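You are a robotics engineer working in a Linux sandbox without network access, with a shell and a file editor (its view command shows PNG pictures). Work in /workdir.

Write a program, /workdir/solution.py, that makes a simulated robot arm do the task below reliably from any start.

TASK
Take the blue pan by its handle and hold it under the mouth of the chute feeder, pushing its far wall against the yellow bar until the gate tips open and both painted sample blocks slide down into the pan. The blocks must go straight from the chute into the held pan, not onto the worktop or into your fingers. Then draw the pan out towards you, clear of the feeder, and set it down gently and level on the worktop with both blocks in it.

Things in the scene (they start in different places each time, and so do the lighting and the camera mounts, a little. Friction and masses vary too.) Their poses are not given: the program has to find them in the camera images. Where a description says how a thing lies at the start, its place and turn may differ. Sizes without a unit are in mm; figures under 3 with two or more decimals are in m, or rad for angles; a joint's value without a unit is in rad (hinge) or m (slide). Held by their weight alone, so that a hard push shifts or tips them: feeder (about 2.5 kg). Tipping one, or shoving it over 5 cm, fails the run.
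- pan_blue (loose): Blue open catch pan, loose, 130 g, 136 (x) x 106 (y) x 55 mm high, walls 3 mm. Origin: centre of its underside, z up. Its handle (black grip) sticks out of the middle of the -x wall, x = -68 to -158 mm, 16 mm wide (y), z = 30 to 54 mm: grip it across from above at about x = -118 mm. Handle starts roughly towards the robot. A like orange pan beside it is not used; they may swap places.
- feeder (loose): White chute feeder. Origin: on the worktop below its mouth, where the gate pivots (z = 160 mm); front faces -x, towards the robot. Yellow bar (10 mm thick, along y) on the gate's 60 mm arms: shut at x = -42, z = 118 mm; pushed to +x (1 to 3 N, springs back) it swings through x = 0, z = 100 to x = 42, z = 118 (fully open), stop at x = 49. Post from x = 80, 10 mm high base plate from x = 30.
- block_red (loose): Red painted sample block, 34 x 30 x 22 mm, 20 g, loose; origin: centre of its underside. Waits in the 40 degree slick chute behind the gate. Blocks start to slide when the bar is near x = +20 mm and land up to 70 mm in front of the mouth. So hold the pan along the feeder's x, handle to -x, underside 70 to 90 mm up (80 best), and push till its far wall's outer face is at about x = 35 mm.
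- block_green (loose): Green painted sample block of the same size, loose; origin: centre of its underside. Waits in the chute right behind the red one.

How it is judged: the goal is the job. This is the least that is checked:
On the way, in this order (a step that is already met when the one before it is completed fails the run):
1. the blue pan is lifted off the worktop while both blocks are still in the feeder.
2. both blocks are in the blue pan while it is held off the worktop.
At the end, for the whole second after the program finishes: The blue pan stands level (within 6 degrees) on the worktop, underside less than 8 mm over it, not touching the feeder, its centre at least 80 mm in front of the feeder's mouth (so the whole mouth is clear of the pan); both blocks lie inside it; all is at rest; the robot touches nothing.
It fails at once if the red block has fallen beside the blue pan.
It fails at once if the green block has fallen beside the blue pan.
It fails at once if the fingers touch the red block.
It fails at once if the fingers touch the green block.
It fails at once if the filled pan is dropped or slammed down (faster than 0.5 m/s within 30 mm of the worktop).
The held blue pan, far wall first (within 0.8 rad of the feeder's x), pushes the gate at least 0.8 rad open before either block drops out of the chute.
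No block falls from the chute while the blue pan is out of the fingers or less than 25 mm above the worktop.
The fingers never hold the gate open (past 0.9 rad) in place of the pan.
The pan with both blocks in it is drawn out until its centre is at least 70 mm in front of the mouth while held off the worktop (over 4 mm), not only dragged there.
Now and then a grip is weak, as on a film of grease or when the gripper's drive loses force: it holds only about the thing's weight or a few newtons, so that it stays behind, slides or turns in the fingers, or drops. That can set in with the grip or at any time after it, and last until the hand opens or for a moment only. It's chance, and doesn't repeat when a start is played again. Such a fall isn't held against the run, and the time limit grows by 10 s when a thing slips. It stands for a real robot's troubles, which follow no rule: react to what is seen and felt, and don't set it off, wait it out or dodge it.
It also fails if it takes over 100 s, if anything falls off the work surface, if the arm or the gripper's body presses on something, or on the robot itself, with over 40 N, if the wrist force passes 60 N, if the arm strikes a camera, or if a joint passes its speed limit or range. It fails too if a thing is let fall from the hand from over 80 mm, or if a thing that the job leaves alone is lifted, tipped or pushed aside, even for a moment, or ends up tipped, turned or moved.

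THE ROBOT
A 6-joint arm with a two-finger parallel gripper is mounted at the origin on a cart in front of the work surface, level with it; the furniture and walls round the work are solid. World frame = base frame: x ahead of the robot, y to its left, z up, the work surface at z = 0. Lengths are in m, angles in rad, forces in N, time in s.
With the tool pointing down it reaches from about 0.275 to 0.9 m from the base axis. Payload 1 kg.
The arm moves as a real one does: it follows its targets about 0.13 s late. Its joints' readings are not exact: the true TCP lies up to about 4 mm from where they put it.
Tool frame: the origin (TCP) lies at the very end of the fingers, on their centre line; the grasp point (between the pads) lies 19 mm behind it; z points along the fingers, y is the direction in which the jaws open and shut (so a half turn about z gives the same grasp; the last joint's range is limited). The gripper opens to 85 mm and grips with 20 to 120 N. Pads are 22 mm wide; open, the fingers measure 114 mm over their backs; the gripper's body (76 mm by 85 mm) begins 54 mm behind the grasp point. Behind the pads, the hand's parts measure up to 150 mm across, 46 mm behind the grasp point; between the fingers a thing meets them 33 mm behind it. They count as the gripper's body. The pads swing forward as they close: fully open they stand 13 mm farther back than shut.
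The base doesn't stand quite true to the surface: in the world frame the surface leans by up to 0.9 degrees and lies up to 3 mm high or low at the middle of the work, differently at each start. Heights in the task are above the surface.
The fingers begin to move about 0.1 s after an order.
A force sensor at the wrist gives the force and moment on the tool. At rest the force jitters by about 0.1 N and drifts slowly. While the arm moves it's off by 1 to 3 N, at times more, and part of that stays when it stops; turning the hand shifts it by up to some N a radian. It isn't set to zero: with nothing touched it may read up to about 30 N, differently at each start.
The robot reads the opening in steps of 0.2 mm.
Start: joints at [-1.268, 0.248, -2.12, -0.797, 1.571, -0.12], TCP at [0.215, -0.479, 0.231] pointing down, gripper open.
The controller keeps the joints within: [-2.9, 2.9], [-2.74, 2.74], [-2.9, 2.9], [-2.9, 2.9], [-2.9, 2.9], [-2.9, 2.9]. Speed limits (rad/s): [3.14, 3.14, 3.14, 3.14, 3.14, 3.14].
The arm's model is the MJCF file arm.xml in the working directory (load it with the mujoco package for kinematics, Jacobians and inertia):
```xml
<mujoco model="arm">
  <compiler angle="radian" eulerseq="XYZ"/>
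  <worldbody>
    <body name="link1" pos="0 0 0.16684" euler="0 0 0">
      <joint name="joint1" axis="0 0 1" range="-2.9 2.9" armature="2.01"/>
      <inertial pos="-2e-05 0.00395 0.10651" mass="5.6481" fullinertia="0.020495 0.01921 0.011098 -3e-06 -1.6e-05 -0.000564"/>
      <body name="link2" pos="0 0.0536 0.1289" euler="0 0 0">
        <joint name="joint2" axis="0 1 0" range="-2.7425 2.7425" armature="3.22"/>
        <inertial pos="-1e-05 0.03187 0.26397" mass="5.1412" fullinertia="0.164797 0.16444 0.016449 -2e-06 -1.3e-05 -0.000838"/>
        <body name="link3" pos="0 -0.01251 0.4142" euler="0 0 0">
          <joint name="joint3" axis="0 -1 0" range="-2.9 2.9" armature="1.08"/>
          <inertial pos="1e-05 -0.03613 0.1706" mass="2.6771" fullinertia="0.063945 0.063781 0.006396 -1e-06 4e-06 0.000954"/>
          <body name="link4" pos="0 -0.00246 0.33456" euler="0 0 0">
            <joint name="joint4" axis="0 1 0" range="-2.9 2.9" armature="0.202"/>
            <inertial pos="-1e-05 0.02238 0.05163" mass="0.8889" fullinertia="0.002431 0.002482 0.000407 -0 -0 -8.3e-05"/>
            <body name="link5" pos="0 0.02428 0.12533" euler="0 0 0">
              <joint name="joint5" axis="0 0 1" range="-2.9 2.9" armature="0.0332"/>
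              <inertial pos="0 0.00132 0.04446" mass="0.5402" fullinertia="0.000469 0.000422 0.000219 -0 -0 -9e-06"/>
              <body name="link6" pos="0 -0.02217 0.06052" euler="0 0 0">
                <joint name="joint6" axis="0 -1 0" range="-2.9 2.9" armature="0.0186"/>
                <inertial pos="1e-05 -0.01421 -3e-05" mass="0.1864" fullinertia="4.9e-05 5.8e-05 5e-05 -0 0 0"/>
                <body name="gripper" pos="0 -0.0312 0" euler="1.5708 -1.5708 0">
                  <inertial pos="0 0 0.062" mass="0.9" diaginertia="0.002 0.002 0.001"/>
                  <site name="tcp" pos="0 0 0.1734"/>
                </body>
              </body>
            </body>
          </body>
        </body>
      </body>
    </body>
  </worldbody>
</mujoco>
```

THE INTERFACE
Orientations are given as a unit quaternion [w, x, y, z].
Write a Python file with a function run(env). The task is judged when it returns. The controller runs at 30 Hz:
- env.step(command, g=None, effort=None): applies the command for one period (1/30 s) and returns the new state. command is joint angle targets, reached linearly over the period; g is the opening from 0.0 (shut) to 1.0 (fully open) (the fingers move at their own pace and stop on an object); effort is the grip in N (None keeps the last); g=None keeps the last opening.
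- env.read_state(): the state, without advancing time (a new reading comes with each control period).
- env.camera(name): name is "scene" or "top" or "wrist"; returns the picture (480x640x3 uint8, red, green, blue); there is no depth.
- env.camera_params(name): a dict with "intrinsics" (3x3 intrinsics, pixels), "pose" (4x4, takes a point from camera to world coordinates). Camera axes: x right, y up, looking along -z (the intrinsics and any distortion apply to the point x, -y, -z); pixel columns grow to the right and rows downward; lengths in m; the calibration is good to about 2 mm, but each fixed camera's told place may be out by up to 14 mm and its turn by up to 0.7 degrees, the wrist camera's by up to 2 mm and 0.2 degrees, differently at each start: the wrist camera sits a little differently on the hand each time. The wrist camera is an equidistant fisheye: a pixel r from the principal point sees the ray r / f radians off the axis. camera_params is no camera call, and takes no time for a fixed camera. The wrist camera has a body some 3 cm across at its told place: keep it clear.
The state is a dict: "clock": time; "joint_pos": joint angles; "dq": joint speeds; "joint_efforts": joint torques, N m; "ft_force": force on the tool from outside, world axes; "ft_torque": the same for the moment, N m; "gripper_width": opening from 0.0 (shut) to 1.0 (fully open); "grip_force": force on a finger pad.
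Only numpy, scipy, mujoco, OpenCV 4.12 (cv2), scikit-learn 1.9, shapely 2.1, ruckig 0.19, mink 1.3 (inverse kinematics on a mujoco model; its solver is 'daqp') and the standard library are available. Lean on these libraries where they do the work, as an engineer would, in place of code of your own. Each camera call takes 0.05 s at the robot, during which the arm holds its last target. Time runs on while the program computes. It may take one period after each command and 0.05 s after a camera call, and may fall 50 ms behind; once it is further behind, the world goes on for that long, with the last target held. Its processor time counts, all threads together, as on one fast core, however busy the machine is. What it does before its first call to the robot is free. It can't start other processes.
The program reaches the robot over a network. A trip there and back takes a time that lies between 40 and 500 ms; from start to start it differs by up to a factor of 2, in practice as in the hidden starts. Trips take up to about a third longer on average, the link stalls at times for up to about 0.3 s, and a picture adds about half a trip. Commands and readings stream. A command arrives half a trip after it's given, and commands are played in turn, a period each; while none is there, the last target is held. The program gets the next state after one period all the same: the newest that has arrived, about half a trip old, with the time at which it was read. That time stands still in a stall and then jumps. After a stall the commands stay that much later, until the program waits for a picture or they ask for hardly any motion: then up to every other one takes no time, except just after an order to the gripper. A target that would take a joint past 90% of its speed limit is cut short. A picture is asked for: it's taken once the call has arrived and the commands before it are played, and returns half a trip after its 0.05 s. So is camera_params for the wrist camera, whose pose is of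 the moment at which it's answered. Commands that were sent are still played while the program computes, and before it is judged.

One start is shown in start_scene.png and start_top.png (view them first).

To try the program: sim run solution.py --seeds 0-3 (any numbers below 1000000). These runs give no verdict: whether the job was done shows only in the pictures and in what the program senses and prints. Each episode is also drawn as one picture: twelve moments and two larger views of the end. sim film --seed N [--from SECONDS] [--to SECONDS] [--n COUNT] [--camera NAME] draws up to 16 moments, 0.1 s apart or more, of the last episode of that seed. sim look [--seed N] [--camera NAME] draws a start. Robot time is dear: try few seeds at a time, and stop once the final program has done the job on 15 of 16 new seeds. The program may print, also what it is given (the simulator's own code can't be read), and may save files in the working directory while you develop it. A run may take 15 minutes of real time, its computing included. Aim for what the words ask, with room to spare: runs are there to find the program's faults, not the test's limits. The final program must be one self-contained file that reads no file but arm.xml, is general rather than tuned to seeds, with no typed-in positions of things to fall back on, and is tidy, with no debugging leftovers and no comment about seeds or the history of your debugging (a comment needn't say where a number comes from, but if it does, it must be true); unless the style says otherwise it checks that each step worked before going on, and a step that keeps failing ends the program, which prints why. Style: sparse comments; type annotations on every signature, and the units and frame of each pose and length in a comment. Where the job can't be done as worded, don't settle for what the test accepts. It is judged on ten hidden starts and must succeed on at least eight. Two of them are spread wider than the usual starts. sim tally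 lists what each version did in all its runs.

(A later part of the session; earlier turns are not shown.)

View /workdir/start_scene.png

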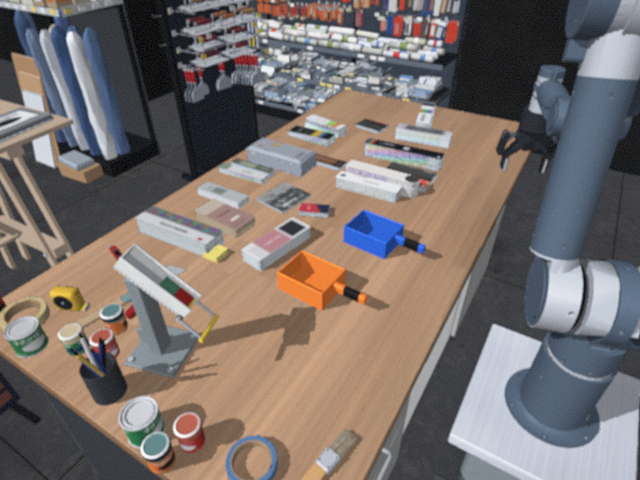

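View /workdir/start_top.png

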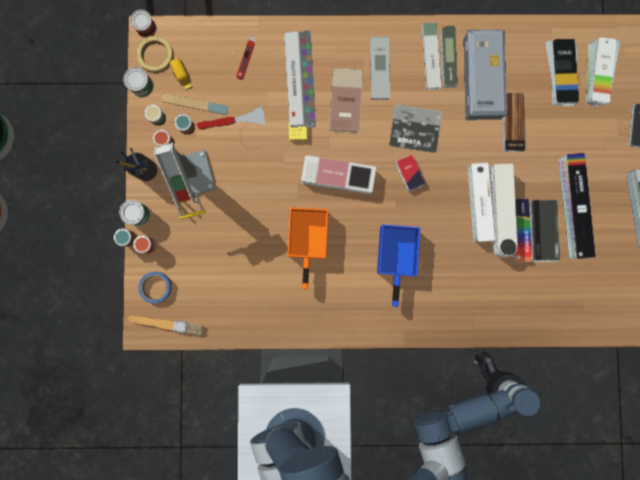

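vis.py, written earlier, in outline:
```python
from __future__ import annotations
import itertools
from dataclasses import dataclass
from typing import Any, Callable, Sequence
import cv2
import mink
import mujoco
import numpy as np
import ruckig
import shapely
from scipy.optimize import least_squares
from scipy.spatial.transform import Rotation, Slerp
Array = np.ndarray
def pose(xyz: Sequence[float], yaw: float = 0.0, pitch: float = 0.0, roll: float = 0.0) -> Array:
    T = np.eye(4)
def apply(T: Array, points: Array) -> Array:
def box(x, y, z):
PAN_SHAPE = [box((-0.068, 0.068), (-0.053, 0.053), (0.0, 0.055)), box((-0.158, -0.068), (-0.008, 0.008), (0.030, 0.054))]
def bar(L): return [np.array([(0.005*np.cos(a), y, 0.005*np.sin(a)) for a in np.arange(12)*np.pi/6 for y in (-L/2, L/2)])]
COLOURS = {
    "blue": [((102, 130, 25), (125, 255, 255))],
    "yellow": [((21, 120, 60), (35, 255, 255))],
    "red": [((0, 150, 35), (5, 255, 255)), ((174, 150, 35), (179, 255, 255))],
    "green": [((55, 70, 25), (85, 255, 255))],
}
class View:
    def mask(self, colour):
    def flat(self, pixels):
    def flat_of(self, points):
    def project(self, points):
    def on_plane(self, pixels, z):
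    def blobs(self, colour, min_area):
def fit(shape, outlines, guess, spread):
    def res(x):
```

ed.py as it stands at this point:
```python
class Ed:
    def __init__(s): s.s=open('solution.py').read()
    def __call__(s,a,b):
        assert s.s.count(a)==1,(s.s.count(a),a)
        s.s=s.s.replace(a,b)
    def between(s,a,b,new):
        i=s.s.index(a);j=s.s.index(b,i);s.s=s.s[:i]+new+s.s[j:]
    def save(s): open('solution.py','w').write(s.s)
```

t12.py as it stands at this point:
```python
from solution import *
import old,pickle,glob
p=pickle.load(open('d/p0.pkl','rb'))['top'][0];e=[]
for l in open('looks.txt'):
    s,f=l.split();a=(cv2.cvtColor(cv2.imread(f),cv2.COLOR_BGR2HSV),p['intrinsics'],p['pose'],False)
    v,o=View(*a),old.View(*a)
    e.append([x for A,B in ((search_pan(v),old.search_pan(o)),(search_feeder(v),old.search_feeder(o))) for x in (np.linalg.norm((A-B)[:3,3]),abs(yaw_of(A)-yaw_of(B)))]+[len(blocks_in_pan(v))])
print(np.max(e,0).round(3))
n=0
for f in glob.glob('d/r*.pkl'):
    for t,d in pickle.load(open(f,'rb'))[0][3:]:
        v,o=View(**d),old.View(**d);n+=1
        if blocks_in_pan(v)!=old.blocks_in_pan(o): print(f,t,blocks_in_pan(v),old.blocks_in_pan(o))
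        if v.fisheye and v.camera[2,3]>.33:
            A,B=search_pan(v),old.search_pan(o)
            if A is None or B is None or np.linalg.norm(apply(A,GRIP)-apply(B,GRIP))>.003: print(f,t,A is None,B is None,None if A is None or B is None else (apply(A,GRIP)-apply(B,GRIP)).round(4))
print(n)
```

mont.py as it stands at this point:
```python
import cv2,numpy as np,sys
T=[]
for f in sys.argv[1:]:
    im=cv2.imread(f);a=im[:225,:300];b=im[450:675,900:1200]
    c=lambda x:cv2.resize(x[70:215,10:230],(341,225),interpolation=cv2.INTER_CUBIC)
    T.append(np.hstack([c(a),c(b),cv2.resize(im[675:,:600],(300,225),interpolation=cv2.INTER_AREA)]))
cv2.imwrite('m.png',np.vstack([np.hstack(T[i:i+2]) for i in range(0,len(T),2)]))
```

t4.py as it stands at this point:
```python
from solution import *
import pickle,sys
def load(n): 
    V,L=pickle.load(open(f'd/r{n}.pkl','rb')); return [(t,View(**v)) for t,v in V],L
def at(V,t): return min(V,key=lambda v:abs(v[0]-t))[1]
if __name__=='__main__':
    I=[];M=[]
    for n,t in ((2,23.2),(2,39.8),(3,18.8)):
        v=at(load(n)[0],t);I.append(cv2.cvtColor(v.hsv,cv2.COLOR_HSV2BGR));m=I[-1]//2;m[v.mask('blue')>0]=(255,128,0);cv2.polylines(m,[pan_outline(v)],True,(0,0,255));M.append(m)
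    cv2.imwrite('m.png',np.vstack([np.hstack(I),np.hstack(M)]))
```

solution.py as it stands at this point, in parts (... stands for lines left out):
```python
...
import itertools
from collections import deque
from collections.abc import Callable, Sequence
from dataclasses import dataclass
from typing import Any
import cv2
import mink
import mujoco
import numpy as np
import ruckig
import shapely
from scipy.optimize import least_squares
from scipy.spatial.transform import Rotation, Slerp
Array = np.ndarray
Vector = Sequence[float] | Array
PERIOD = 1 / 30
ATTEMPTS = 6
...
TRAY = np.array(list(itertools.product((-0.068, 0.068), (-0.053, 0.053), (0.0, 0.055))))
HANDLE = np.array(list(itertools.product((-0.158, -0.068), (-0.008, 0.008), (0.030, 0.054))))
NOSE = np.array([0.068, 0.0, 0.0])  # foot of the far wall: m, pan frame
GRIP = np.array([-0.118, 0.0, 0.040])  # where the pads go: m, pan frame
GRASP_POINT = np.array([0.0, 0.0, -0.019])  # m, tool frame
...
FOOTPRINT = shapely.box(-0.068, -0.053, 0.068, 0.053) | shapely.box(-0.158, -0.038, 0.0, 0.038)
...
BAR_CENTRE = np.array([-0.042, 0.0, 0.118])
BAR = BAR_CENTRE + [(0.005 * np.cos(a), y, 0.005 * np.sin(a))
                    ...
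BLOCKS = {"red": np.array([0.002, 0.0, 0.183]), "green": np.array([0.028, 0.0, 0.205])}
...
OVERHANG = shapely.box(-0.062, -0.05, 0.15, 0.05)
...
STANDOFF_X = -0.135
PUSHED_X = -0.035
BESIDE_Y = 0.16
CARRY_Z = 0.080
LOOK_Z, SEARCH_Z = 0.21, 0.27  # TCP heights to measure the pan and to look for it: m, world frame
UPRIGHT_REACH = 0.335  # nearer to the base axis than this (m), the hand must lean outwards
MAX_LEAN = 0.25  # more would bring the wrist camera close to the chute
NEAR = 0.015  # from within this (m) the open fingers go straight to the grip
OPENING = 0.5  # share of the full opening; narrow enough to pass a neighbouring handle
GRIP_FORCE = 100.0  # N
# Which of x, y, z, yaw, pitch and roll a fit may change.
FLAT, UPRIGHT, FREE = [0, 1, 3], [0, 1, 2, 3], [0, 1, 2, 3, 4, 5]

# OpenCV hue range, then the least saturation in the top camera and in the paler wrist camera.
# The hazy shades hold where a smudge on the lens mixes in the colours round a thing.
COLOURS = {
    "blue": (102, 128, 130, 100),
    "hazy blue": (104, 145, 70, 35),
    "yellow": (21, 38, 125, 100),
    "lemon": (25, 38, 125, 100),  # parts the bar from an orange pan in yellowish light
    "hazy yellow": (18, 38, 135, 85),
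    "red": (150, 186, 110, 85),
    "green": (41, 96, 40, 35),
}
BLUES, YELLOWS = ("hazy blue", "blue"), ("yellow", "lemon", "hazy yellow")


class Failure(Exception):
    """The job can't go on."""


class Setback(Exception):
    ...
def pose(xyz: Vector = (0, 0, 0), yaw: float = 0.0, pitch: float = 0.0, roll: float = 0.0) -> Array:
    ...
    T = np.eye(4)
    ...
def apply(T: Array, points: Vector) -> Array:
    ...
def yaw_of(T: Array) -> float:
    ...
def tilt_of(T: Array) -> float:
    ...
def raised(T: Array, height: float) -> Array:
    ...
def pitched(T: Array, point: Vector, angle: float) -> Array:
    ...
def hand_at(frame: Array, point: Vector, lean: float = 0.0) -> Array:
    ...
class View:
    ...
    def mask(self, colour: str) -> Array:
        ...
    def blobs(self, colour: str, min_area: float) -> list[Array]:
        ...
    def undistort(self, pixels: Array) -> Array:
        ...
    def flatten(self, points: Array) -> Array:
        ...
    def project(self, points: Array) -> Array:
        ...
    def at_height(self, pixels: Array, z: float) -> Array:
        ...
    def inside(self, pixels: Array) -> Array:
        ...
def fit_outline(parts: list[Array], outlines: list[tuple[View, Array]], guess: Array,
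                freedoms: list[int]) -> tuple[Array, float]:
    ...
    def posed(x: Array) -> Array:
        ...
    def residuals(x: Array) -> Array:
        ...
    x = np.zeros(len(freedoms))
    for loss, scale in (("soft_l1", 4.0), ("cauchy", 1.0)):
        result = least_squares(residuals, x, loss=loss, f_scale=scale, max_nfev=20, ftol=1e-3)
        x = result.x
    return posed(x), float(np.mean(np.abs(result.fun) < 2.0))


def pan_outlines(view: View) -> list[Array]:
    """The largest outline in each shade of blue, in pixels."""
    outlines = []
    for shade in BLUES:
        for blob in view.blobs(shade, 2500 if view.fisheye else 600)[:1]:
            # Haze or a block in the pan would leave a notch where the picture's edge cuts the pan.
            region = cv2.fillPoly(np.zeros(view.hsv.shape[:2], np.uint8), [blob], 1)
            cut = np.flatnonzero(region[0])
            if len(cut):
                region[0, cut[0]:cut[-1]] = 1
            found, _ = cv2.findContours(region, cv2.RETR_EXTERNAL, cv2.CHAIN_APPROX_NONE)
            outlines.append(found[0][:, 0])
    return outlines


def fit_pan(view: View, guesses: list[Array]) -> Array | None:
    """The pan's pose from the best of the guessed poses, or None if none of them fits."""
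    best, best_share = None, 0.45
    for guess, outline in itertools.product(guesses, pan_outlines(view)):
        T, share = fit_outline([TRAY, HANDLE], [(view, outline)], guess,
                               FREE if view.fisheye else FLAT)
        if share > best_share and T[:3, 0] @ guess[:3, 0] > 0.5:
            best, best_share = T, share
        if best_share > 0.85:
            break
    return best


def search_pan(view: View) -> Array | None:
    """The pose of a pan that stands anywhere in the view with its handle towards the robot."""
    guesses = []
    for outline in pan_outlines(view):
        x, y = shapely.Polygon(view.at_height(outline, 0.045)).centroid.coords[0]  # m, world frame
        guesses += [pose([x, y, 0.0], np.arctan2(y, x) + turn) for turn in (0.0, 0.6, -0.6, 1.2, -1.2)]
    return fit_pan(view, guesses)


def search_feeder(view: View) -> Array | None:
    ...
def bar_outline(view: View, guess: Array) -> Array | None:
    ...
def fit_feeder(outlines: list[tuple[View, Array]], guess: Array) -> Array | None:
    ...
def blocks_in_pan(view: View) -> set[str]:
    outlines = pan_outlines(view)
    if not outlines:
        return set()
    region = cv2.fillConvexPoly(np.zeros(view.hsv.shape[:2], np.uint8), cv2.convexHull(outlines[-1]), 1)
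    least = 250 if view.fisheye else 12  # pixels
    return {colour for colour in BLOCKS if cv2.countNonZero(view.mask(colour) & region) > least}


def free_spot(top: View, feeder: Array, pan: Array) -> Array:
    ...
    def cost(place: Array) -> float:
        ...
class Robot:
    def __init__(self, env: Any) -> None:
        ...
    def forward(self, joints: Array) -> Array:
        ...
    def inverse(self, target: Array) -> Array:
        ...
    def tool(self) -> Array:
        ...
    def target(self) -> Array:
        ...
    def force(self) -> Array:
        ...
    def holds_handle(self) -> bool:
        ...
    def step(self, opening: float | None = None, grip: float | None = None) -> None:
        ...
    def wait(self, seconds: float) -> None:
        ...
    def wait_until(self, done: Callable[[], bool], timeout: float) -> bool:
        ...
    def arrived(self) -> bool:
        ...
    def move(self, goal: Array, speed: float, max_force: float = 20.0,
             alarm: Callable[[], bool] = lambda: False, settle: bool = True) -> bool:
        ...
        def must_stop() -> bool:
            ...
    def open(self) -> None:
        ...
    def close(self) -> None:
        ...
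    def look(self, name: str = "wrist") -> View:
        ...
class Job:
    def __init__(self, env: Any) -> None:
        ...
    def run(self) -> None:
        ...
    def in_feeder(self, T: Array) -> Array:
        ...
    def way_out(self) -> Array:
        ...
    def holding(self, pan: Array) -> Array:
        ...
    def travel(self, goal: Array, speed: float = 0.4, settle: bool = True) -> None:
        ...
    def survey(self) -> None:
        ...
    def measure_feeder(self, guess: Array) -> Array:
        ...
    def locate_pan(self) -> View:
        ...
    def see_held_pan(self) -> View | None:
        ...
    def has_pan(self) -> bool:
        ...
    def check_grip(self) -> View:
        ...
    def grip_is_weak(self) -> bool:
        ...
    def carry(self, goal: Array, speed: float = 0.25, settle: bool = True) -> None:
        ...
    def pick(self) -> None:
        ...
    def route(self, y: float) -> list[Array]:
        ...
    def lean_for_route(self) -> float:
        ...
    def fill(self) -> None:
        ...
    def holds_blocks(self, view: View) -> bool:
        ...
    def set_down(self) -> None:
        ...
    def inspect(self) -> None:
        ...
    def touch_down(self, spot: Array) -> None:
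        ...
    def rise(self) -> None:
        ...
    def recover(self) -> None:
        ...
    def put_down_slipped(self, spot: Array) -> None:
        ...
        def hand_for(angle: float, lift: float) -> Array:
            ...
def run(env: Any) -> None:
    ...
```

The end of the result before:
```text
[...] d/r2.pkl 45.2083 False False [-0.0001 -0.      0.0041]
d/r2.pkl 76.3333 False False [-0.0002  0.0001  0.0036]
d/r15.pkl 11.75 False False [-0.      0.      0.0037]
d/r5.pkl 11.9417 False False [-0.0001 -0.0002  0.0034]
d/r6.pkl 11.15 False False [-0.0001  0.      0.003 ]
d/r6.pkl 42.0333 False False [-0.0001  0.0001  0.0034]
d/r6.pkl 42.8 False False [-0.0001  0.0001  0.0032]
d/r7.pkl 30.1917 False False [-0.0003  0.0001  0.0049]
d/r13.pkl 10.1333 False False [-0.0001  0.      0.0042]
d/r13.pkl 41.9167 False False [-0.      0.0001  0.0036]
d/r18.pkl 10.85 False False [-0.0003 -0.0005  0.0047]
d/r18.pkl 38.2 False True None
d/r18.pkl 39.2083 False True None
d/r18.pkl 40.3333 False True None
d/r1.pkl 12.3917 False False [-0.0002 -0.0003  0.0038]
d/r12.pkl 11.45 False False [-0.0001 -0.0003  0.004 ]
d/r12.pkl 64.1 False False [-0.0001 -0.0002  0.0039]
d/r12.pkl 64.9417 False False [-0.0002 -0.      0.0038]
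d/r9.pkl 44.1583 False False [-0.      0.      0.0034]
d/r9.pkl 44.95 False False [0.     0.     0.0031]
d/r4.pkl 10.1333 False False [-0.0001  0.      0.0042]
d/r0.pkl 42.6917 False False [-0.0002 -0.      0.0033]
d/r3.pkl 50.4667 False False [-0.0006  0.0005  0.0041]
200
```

```bash
cd /workdir; cat > t13.py <<'E'
from solution import *
import old,pickle,glob
from vis import show
p=pickle.load(open('d/p0.pkl','rb'))['top'][0]
def dbg(n,v,o):
    A,B=search_pan(v),old.search_pan(o)
    if A is None or B is None or abs(yaw_of(A)-yaw_of(B))>.05 or np.linalg.norm((A-B)[:3,3])>.005:
        print(n,A is not None and show(A),B is not None and show(B),[(cv2.contourArea(x),x.mean(0).round()) for x in pan_outlines(v)])
for l in open('looks.txt'):
    s,f=l.split();a=(cv2.cvtColor(cv2.imread(f),cv2.COLOR_BGR2HSV),p['intrinsics'],p['pose'],False);dbg(s,View(*a),old.View(*a))
for f in glob.glob('d/r*.pkl'):
    d=pickle.load(open(f,'rb'))[0][0][1];dbg(f,View(**d),old.View(**d))
E
python t13.py; grep -n "def search_pan" -A12 old.py | head -20; python -c "
import solution,old;print(solution.__file__,old.__file__)"
```

```text
201 (array([ 455.5, -353.3,    0. ]), array([159.05,   0.  ,   0.  ])) (array([ 456. , -353.5,    0. ]), array([-21.12,   0.  ,   0.  ])) [(2990.0, array([469., 416.])), (1871.5, array([423., 283.]))]
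217 (array([ 571.2, -350.5,    0. ]), array([9.63, 0.  , 0.  ])) (array([ 565.3, -335.2,    0. ]), array([9.27, 0.  , 0.  ])) [(1894.5, array([423., 242.])), (1405.0, array([419., 238.]))]
218 (array([ 534.2, -164.9,    0. ]), array([-163.76,    0.  ,    0.  ])) (array([ 534.5, -164.7,    0. ]), array([15.92,  0.  ,  0.  ])) [(2451.0, array([476., 404.])), (1839.0, array([357., 255.]))]
234 (array([531.8,  77. ,   0. ]), array([-174.13,    0.  ,    0.  ])) (array([532.1,  77. ,   0. ]), array([5.82, 0.  , 0.  ])) [(3403.5, array([294., 445.])), (1882.0, array([270., 257.]))]
238 (array([481.4, -27.4,   0. ]), array([-169.86,    0.  ,    0.  ])) (array([481.9, -27.2,   0. ]), array([10.04,  0.  ,  0.  ])) [(2388.0, array([288., 452.])), (1915.5, array([307., 275.]))]
240 (array([ 524.9, -205.3,    0. ]), array([-171.05,    0.  ,    0.  ])) (array([ 525.2, -205.2,    0. ]), array([8.86, 0.  , 0.  ])) [(3038.0, array([493., 399.])), (1896.0, array([371., 259.]))]
242 (array([ 489.6, -121. ,    0. ]), array([-171.95,    0.  ,    0.  ])) (array([ 490.1, -120.9,    0. ]), array([8.08, 0.  , 0.  ])) [(1907.5, array([490., 391.])), (1772.5, array([341., 272.]))]
243 (array([ 564.7, -366.7,    0. ]), array([-163.07,    0.  ,    0.  ])) (array([ 565.1, -366.5,    0. ]), array([16.95,  0.  ,  0.  ])) [(2976.5, array([474., 410.])), (1869.0, array([429., 244.]))]
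252 (array([ 537.8, -305.5,    0. ]), array([-162.93,    0.  ,    0.  ])) (array([ 538.1, -305.2,    0. ]), array([16.73,  0.  ,  0.  ])) [(2186.0, array([473., 412.])), (1963.0, array([407., 254.]))]
d/r1.pkl (array([517.2,  -7.5,   0. ]), array([-176.28,    0.  ,    0.  ])) (array([517.5,  -7.5,   0. ]), array([3.76, 0.  , 0.  ])) [(3118.0, array([300., 439.])), (1764.5, array([293., 253.]))]
d/r12.pkl (array([517.2,  -7.5,   0. ]), array([-176.28,    0.  ,    0.  ])) (array([517.5,  -7.5,   0. ]), array([3.76, 0.  , 0.  ])) [(3118.0, array([300., 439.])), (1764.5, array([293., 253.]))]
220:def search_pan(view: View) -> Array | None:
221-    """The pose of a pan that stands anywhere in the view."""
222-    outline = pan_outline(view)
223-    if outline is None:
224-        return None
225-    points = view.at_height(outline, 0.045)[:, :2]  # m, world frame
226-    centre = np.array(shapely.Polygon(points).centroid.coords[0])
227-    ahead = centre - points[np.argmax(np.linalg.norm(points - centre, axis=1))]
228-    yaws = np.arctan2(ahead[1], ahead[0]) + np.array([0, 1, -1, 2, -2, 3, -3, 4]) * np.pi / 4
229-    return fit_pan(view, [pose([*centre, 0.0], yaw) for yaw in yaws])
230-
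231-
232-def search_feeder(view: View) -> Array | None:
/workdir/solution.py /workdir/old.py
```

```bash
cd /workdir; python - <<'E'
from ed import Ed
r=Ed()
r.between("def pan_outlines","def fit_pan",'''def pan_outline(view: View, shade: str) -> Array | None:
    """The largest outline in a shade of blue, in pixels."""
    blobs = view.blobs(shade, 2500 if view.fisheye else 600)
    if not blobs:
        return None
    region = cv2.fillPoly(np.zeros(view.hsv.shape[:2], np.uint8), blobs[:1], 1)
    # Haze or a block in the pan would leave a notch where the picture's edge cuts the pan.
    cut = np.flatnonzero(region[0])
    if len(cut):
        region[0, cut[0]:cut[-1]] = 1
    if shade == "hazy blue":  # it takes in the blurred edge as well
        region = cv2.erode(region, cv2.getStructuringElement(cv2.MORPH_CROSS, (3, 3)))
    found, _ = cv2.findContours(region, cv2.RETR_EXTERNAL, cv2.CHAIN_APPROX_NONE)
    return max(found, key=cv2.contourArea)[:, 0] if found else None


def pan_outlines(view: View) -> list[Array]:
    """Candidates for the pan's outline, the likelier first."""
    shades = ("hazy blue", "blue") if view.fisheye else ("blue", "hazy blue")
    return [outline for shade in shades if (outline := pan_outline(view, shade)) is not None]


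''')
r("        if share > best_share and T[:3, 0] @ guess[:3, 0] > 0.5:","        handle_towards_robot = T[:2, 0] @ T[:2, 3] > 0\n        if share > best_share and handle_towards_robot:")
r("stands anywhere in the view with its handle towards the robot.","stands anywhere in the view.")
r('BLUES, YELLOWS = ("hazy blue", "blue"), (','YELLOWS = (')
r('"hazy blue": (104, 145, 70, 35)','"hazy blue": (106, 145, 85, 35)')
r('''    region = cv2.fillConvexPoly(np.zeros(view.hsv.shape[:2], np.uint8), cv2.convexHull(outlines[-1]), 1)
''','''    hull = cv2.convexHull(min(outlines, key=cv2.contourArea))
    region = cv2.fillConvexPoly(np.zeros(view.hsv.shape[:2], np.uint8), hull, 1)
''')
r.save()
E
python t13.py; python t12.py;  python t11.py 2>&1 | grep "new\|^a\|array(\["; awk 'length>105{print FILENAME":"FNR": "$0}' solution.py
```

```text
217 (array([ 571.5, -351.5,    0. ]), array([15.58,  0.  ,  0.  ])) (array([ 565.3, -335.2,    0. ]), array([9.27, 0.  , 0.  ])) [(1405.0, array([419., 238.])), (1672.5, array([423., 241.]))]
[0.017 0.11  0.001 0.022 0.   ]
d/r14.pkl 45.8333 False False [ 0.0002  0.0001 -0.006 ]
d/r14.pkl 70.725 False False [ 0.0001 -0.     -0.0051]
d/r2.pkl 12.2833 False False [ 0.0001  0.     -0.0033]
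d/r2.pkl 29.8167 False False [ 0.0001  0.0001 -0.0034]
d/r2.pkl 45.2083 False False [ 0.0002 -0.0001 -0.0037]
d/r2.pkl 47.8083 False False [-0.     -0.0001 -0.0041]
d/r2.pkl 60.8083 False False [ 0.0003 -0.     -0.0048]
d/r2.pkl 63.3583 False False [ 0.     -0.0003 -0.003 ]
d/r2.pkl 78.85 False False [ 0.      0.     -0.0048]
d/r15.pkl 60.6417 False False [-0.0001 -0.0001 -0.0043]
d/r5.pkl 41.4167 False False [ 0.0001 -0.0002 -0.0034]
d/r5.pkl 42.0333 False False [ 0.0001 -0.0002 -0.0035]
d/r10.pkl 35.75 False False [ 0.0002 -0.0001 -0.0039]
d/r17.pkl 81.25 False False [-0.     -0.     -0.0048]
d/r7.pkl 32.675 False False [-0.     -0.0003 -0.0036]
d/r13.pkl 39.9167 False False [ 0.0004 -0.0003 -0.0048]
d/r13.pkl 69.2417 False False [-0.      0.0002 -0.0034]
d/r18.pkl 38.2 False True None
d/r18.pkl 39.2083 False True None
d/r18.pkl 40.3333 False True None
d/r1.pkl 45.275 False False [ 0.0001  0.     -0.003 ]
d/r12.pkl 29.1833 False False [0.0002 0.0021 0.0072]
d/r12.pkl 31.7167 False False [-0.0001  0.0001 -0.0039]
d/r8.pkl 11.275 False False [-0.      0.     -0.0036]
d/r8.pkl 41.8 False False [-0.0002  0.0002 -0.0039]
d/r8.pkl 42.5667 False False [-0.0001  0.0001 -0.0038]
d/r9.pkl 11.4083 False False [-0.      0.0001 -0.0038]
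d/r4.pkl 37.975 False False [ 0.     -0.0001 -0.0035]
d/r4.pkl 38.475 False False [ 0.0001 -0.0001 -0.0031]
d/r0.pkl 42.1167 False False [ 0.0001 -0.0002 -0.0033]
d/r3.pkl 12.0917 False False [ 0.0002 -0.     -0.0037]
d/r3.pkl 32.6167 False False [ 0.0003  0.0001 -0.0067]
d/r3.pkl 34.8333 False False [ 0.0001 -0.     -0.0067]
d/r3.pkl 50.4667 False False [ 0.0003 -0.0001 -0.0043]
d/r3.pkl 79.8333 False False [-0.0001 -0.0001 -0.0038]
d/r3.pkl 80.5083 False False [ 0.0001 -0.0001 -0.0032]
200
a 0
   ('bar', 'new') miss 0 max [2.1 0.7] mean [1.  0.2]
   ('empty/full', 'new') miss 0 max [0 0] mean [0. 0.]
   ('held', 'new') miss 0 max [1.5 1.2] mean [0.4 0.3]
   ('look', 'new') miss 0 max [1.1 0.5] mean [0.2 0.1]
   ('topF', 'new') miss 0 max [0. 0.] mean [0. 0.]
   ('topP', 'new') miss 0 max [0.1 0. ] mean [0. 0.]
a 0.3
   ('bar', 'new') miss 0 max [1.7 0.6] mean [0.9 0.1]
   ('empty/full', 'new') miss 0 max [0 0] mean [0. 0.]
   ('held', 'new') miss 0 max [1.4 1.4] mean [0.5 0.4]
   ('look', 'new') miss 0 max [1.4 0.8] mean [0.5 0.3]
   ('topF', 'new') miss 0 max [1.3 1.2] mean [0.8 0.6]
   ('topP', 'new') miss 0 max [12.8  6.2] mean [8.4 3.7]
a 0.45
   ('bar', 'new') miss 0 max [1.4 0.5] mean [0.8 0.1]
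   ('empty/full', 'new') miss 0 max [0 0] mean [0. 0.]
   ('held', 'new') miss 0 max [1.4 0.9] mean [0.6 0.3]
   ('look', 'new') miss 0 max [1.6 0.8] mean [0.6 0.3]
   ('topF', 'new') miss 5 max [1.8 1. ] mean [0.6 0.4]
   ('topP', 'new') miss 10 max [12.   5.1] mean [11.  3.]
(array([ 516.3, -236.3,    0.9]), array([ 6.67, -0.08,  1.37])) set() 0.10983777046203613
(array([5.140e+02, 1.995e+02, 3.000e-01]), array([15.2 , -0.59, -0.56])) {'green', 'red'} 0.08379292488098145
(array([5.130e+02, 1.997e+02, 4.000e-01]), array([15.3 ,  0.6 ,  0.06])) {'green', 'red'} 0.0668034553527832
(array([5.131e+02, 1.996e+02, 2.000e-01]), array([15.3 ,  0.66, -0.02])) {'green', 'red'} 0.06656694412231445
```

```bash
cd /workdir; sim run solution.py --seeds 301 | grep -v 'printed'; sim run solution.py --seeds 400-407 | grep -v 'printed\|drawn'
```

```text
seed 301: ran (39.34 s, 0.05 s of it while the program computed)
  peaks (forces smoothed over 0.04 s; joint_speed as a share of its limit): {'wrist_N': 11.38, 'joint_speed': 0.36}
    Done: the pan holds both blocks, 135 mm in front of the mouth and 1.4 degrees off level.
seed 301 drawn, picture: /workdir/pics/film_41_301.png
1 run
seed 400: ran (40.61 s, 0.17 s of it while the program computed)
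  peaks (forces smoothed over 0.04 s; joint_speed as a share of its limit): {'wrist_N': 12.72, 'joint_speed': 0.43}
    Done: the pan holds both blocks, 134 mm in front of the mouth and 1.3 degrees off level.
seed 401: ran (35.68 s)
  peaks (forces smoothed over 0.04 s; joint_speed as a share of its limit): {'wrist_N': 11.34, 'joint_speed': 0.43}
    Done: the pan holds both blocks, 134 mm in front of the mouth and 0.9 degrees off level.
seed 402: ran (40.17 s, 0.2 s of it while the program computed)
  peaks (forces smoothed over 0.04 s; joint_speed as a share of its limit): {'wrist_N': 12.65, 'joint_speed': 0.37}
    Done: the pan holds both blocks, 134 mm in front of the mouth and 1.0 degrees off level.
seed 403: ran (47.6 s)
  peaks (forces smoothed over 0.04 s; joint_speed as a share of its limit): {'wrist_N': 11.59, 'joint_speed': 0.31}
    Setback: the grip gave way or the pan ran into something.
    Setback: the grip gave way or the pan ran into something.
    Done: the pan holds both blocks, 134 mm in front of the mouth and 0.5 degrees off level.
seed 404: ran (37.25 s, 0.05 s of it while the program computed)
  peaks (forces smoothed over 0.04 s; joint_speed as a share of its limit): {'wrist_N': 13.64, 'joint_speed': 0.41}
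    Done: the pan holds both blocks, 134 mm in front of the mouth and 0.7 degrees off level.
seed 405: ran (34.66 s)
  peaks (forces smoothed over 0.04 s; joint_speed as a share of its limit): {'wrist_N': 9.93, 'joint_speed': 0.32}
    Done: the pan holds both blocks, 134 mm in front of the mouth and 1.1 degrees off level.
seed 406: ran (35.53 s)
  peaks (forces smoothed over 0.04 s; joint_speed as a share of its limit): {'wrist_N': 8.92, 'joint_speed': 0.37}
    Done: the pan holds both blocks, 135 mm in front of the mouth and 0.4 degrees off level.
seed 407: ran (38.4 s, 0.12 s of it while the program computed)
  peaks (forces smoothed over 0.04 s; joint_speed as a share of its limit): {'wrist_N': 11.21, 'joint_speed': 0.36}
    Done: the pan holds both blocks, 133 mm in front of the mouth and 1.5 degrees off level.
8 run
```

```bash
cd /workdir; sim run solution.py --seeds 408-415 | grep -v 'printed\|drawn'; python mont.py pics/film_*_40[0-7].png; mv m.png m1.png; python mont.py pics/film_*_40[89].png pics/film_*_41[0-5].png; sim tally
```

View /workdir/m1.png

View /workdir/m.png

```text
seed 408: ran (35.86 s, 0.05 s of it while the program computed)
  peaks (forces smoothed over 0.04 s; joint_speed as a share of its limit): {'wrist_N': 9.91, 'joint_speed': 0.36}
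    Done: the pan holds both blocks, 134 mm in front of the mouth and 1.2 degrees off level.
seed 409: ran (38.23 s)
  peaks (forces smoothed over 0.04 s; joint_speed as a share of its limit): {'wrist_N': 12.01, 'joint_speed': 0.36}
    Done: the pan holds both blocks, 133 mm in front of the mouth and 1.8 degrees off level.
seed 410: ran (41.73 s)
  peaks (forces smoothed over 0.04 s; joint_speed as a share of its limit): {'wrist_N': 14.31, 'joint_speed': 0.42}
    Done: the pan holds both blocks, 134 mm in front of the mouth and 0.6 degrees off level.
seed 411: ran (40.37 s)
  peaks (forces smoothed over 0.04 s; joint_speed as a share of its limit): {'wrist_N': 14.49, 'joint_speed': 0.36}
    Done: the pan holds both blocks, 134 mm in front of the mouth and 1.3 degrees off level.
seed 412: ran (40.01 s)
  peaks (forces smoothed over 0.04 s; joint_speed as a share of its limit): {'wrist_N': 9.68, 'joint_speed': 0.45}
    Setback: the grip gave way or the pan ran into something.
    Done: the pan holds both blocks, 134 mm in front of the mouth and 1.0 degrees off level.
seed 413: ran (42.46 s)
  peaks (forces smoothed over 0.04 s; joint_speed as a share of its limit): {'wrist_N': 13.12, 'joint_speed': 0.34}
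    Done: the pan holds both blocks, 134 mm in front of the mouth and 1.1 degrees off level.
seed 414: ran (42.63 s, 0.06 s of it while the program computed)
  peaks (forces smoothed over 0.04 s; joint_speed as a share of its limit): {'wrist_N': 14.82, 'joint_speed': 0.38}
    Done: the pan holds both blocks, 134 mm in front of the mouth and 0.5 degrees off level.
seed 415: ran (36.43 s, 0.46 s of it while the program computed)
  peaks (forces smoothed over 0.04 s; joint_speed as a share of its limit): {'wrist_N': 11.97, 'joint_speed': 0.35}
    Done: the pan holds both blocks, 133 mm in front of the mouth and 1.7 degrees off level.
8 run
versions 1-2: 2 runs
version 3, probe2.py: 1 runs, on seeds 0; peak wrist force 28 N, highest fall 46 mm, largest shift of a thing to be left alone 0 mm
version 4, harness.py: 10 runs, on seeds 1-10; peak wrist force 18 N, highest fall 63 mm, largest shift of a thing to be left alone 0 mm
version 5, iB.py: 1 runs, on seeds 11; peak wrist force 14 N, highest fall 51 mm, largest shift of a thing to be left alone 0 mm
version 6, iA.py: 3 runs, on seeds 7; peak wrist force 19 N, highest fall 41 mm, largest shift of a thing to be left alone 0 mm
version 7, iC.py: 1 runs, on seeds 3; peak wrist force 15 N, highest fall 52 mm, largest shift of a thing to be left alone 0 mm
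version 8, iC.py: 1 runs, on seeds 5; peak wrist force 9 N, highest fall 43 mm, largest shift of a thing to be left alone 0 mm
version 9, iB.py: 1 runs, on seeds 8; peak wrist force 21 N, highest fall 31 mm, largest shift of a thing to be left alone 0 mm
version 10, iC.py: 1 runs, on seeds 12; peak wrist force 15 N, highest fall 39 mm, largest shift of a thing to be left alone 0 mm
version 11, solution.py: 8 runs, on seeds 100-107; peak wrist force 16 N, highest fall 41 mm, largest shift of a thing to be left alone 0 mm
version 12, solution.py: 10 runs, on seeds 208,241,300-307; peak wrist force 16 N, highest fall 47 mm, largest shift of a thing to be left alone 0 mm
version 13, harness.py: 1 runs, on seeds 301; peak wrist force 13 N, highest fall 46 mm, largest shift of a thing to be left alone 0 mm
version 14, solution.py as it stands: 17 runs, on seeds 301,400-415; peak wrist force 15 N, highest fall 43 mm, largest shift of a thing to be left alone 0 mm
```

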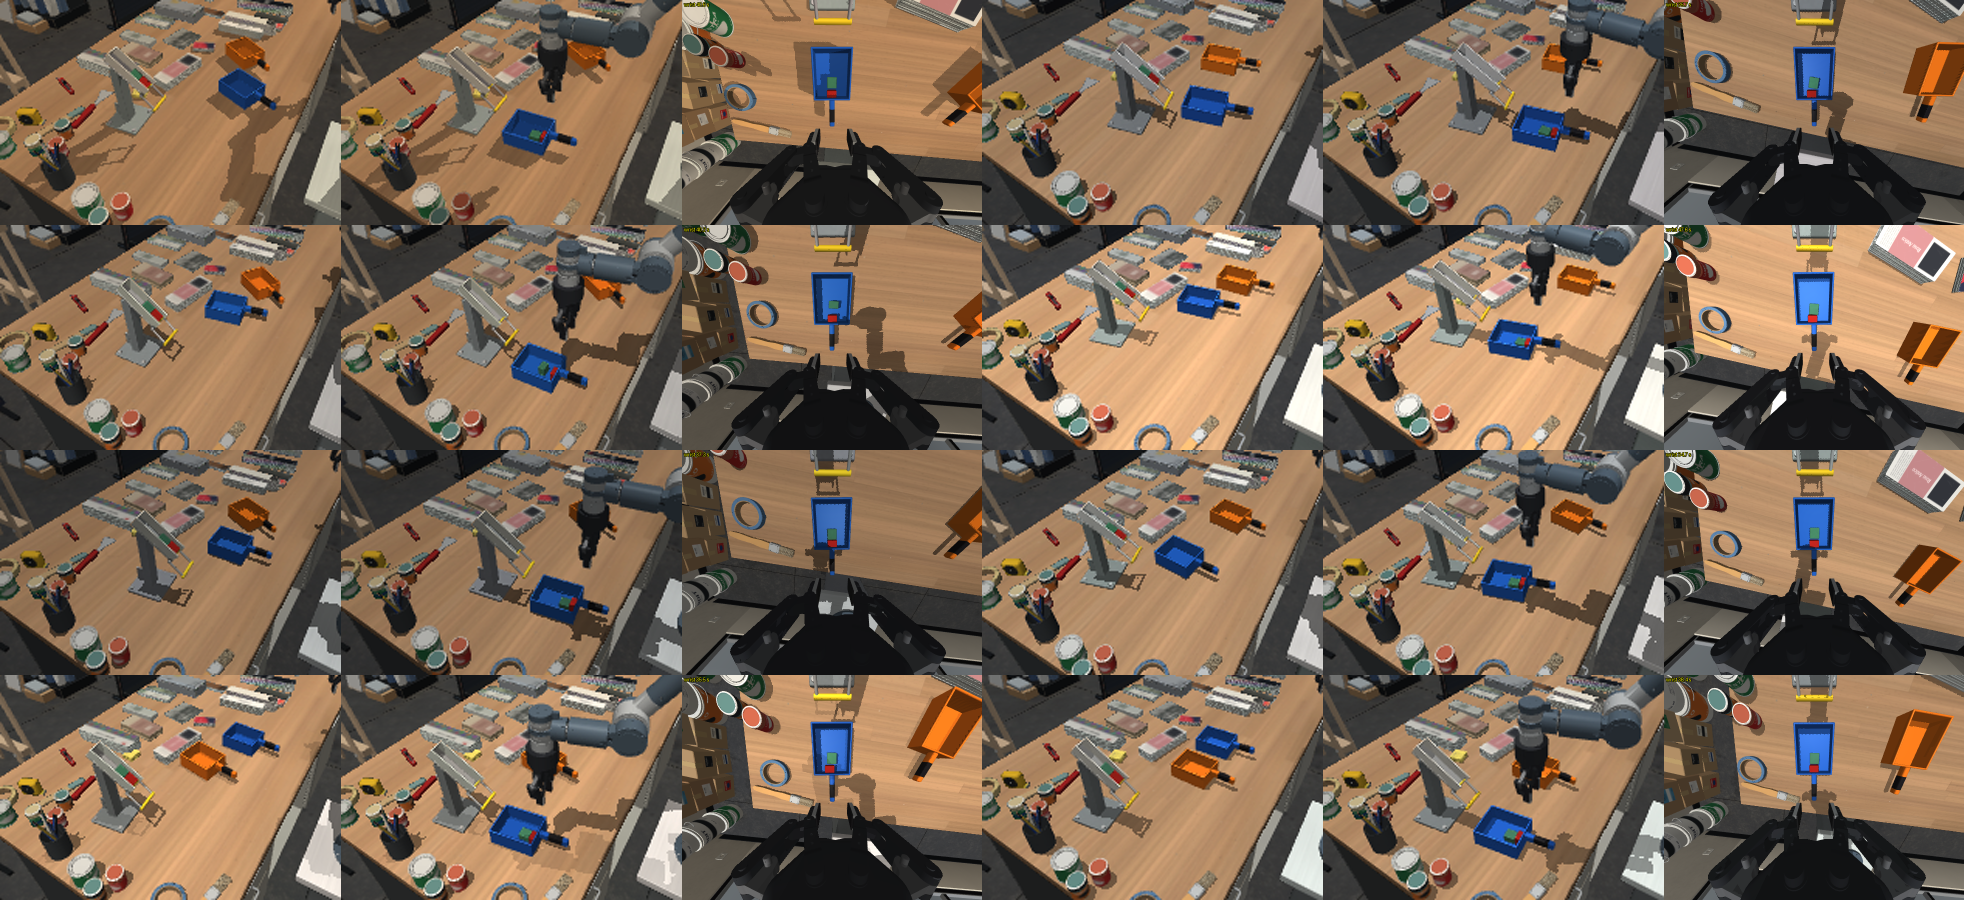

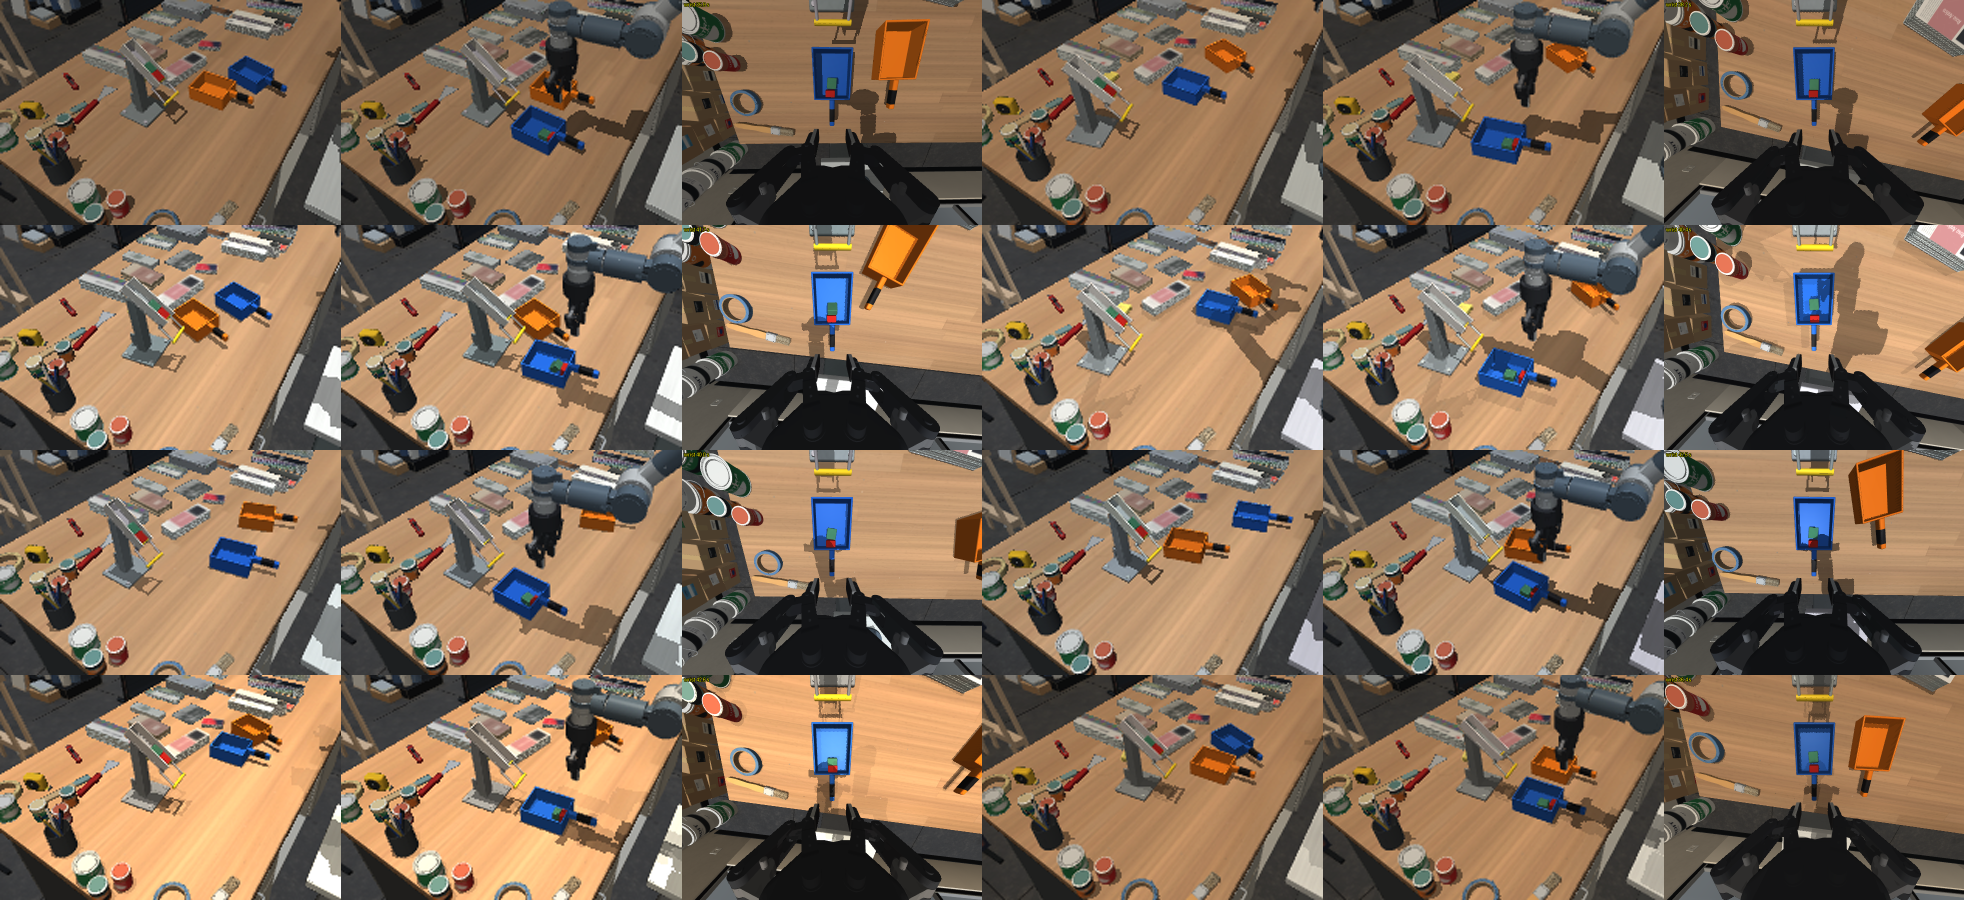

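```bash
cd /workdir; python - <<'E'
from t4 import *
from vis import show
M=np.array([[ 0.0011,0.9462,0.3236,0.0834],[1,-0.0009,-0.0007,-0.001],[-0.0003,0.3236,-0.9462,-0.1434],[0,0,0,1]])
for n,t,lean in ((13,25.4,0),(17,25.4,.25),(16,27.6,0),(15,21.3,0),(10,27.1,0),(12,23.7,0)):
    v=at(load(n)[0],t);g=v.camera@np.linalg.inv(M)@np.linalg.inv(hand_at(np.eye(4),GRIP,lean))
    T=fit_pan(v,[pitched(g,GRIP,a) for a in (0,.4,.8,1.2)]);print(n,None if T is None else show(T))
for t in (33,35.8): print(show(search_pan(at(load(10)[0],t))))
import ast
for f in ast.walk(ast.parse(open('solution.py').read())):
    if isinstance(f,ast.FunctionDef) and (f.returns is None or any(a.annotation is None and a.arg!='self' for a in f.args.args)): print('unannotated',f.name)
E
grep -n -i "seed\|debug\|pickle" solution.py; mkdir -p dev; mv t[0-9]*.py probe*.py i[ABC].py harness.py base.py vis.py ed.py plot.py mont.py old.py looks.txt m.png m1.png p.png f.png d dev/; rm -rf __pycache__; ls; wc -l solution.py; sim tally | tail -1
```

```text
13 (array([572.4, 178.9,  35.8]), array([ 4.93, 26.14, -1.4 ]))
17 (array([498.7, 161.4,  38.6]), array([ 4.21, 24.85,  0.87]))
16 (array([ 430.8, -203.6,   35.3]), array([-9.58, 25.99,  1.  ]))
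15 (array([538.1,  95.9,  61.7]), array([ 7.01,  6.83, -2.09]))
10 (array([534.1, 249.2,  -1.6]), array([-2.01, -0.15, -0.3 ]))
12 (array([422.2, 126.9,  -1.8]), array([-3.32, -1.3 , -2.46]))
(array([533.6, 248.8,   1.3]), array([-2.03, -0.46, -0.34]))
(array([533.9, 248.8,  -2.4]), array([-2.03, -0.88, -0.32]))
arm.xml
dev
pics
solution.py
start_scene.png
start_top.png
708 solution.py
version 14, solution.py as it stands: 17 runs, on seeds 301,400-415; peak wrist force 15 N, highest fall 43 mm, largest shift of a thing to be left alone 0 mm
```

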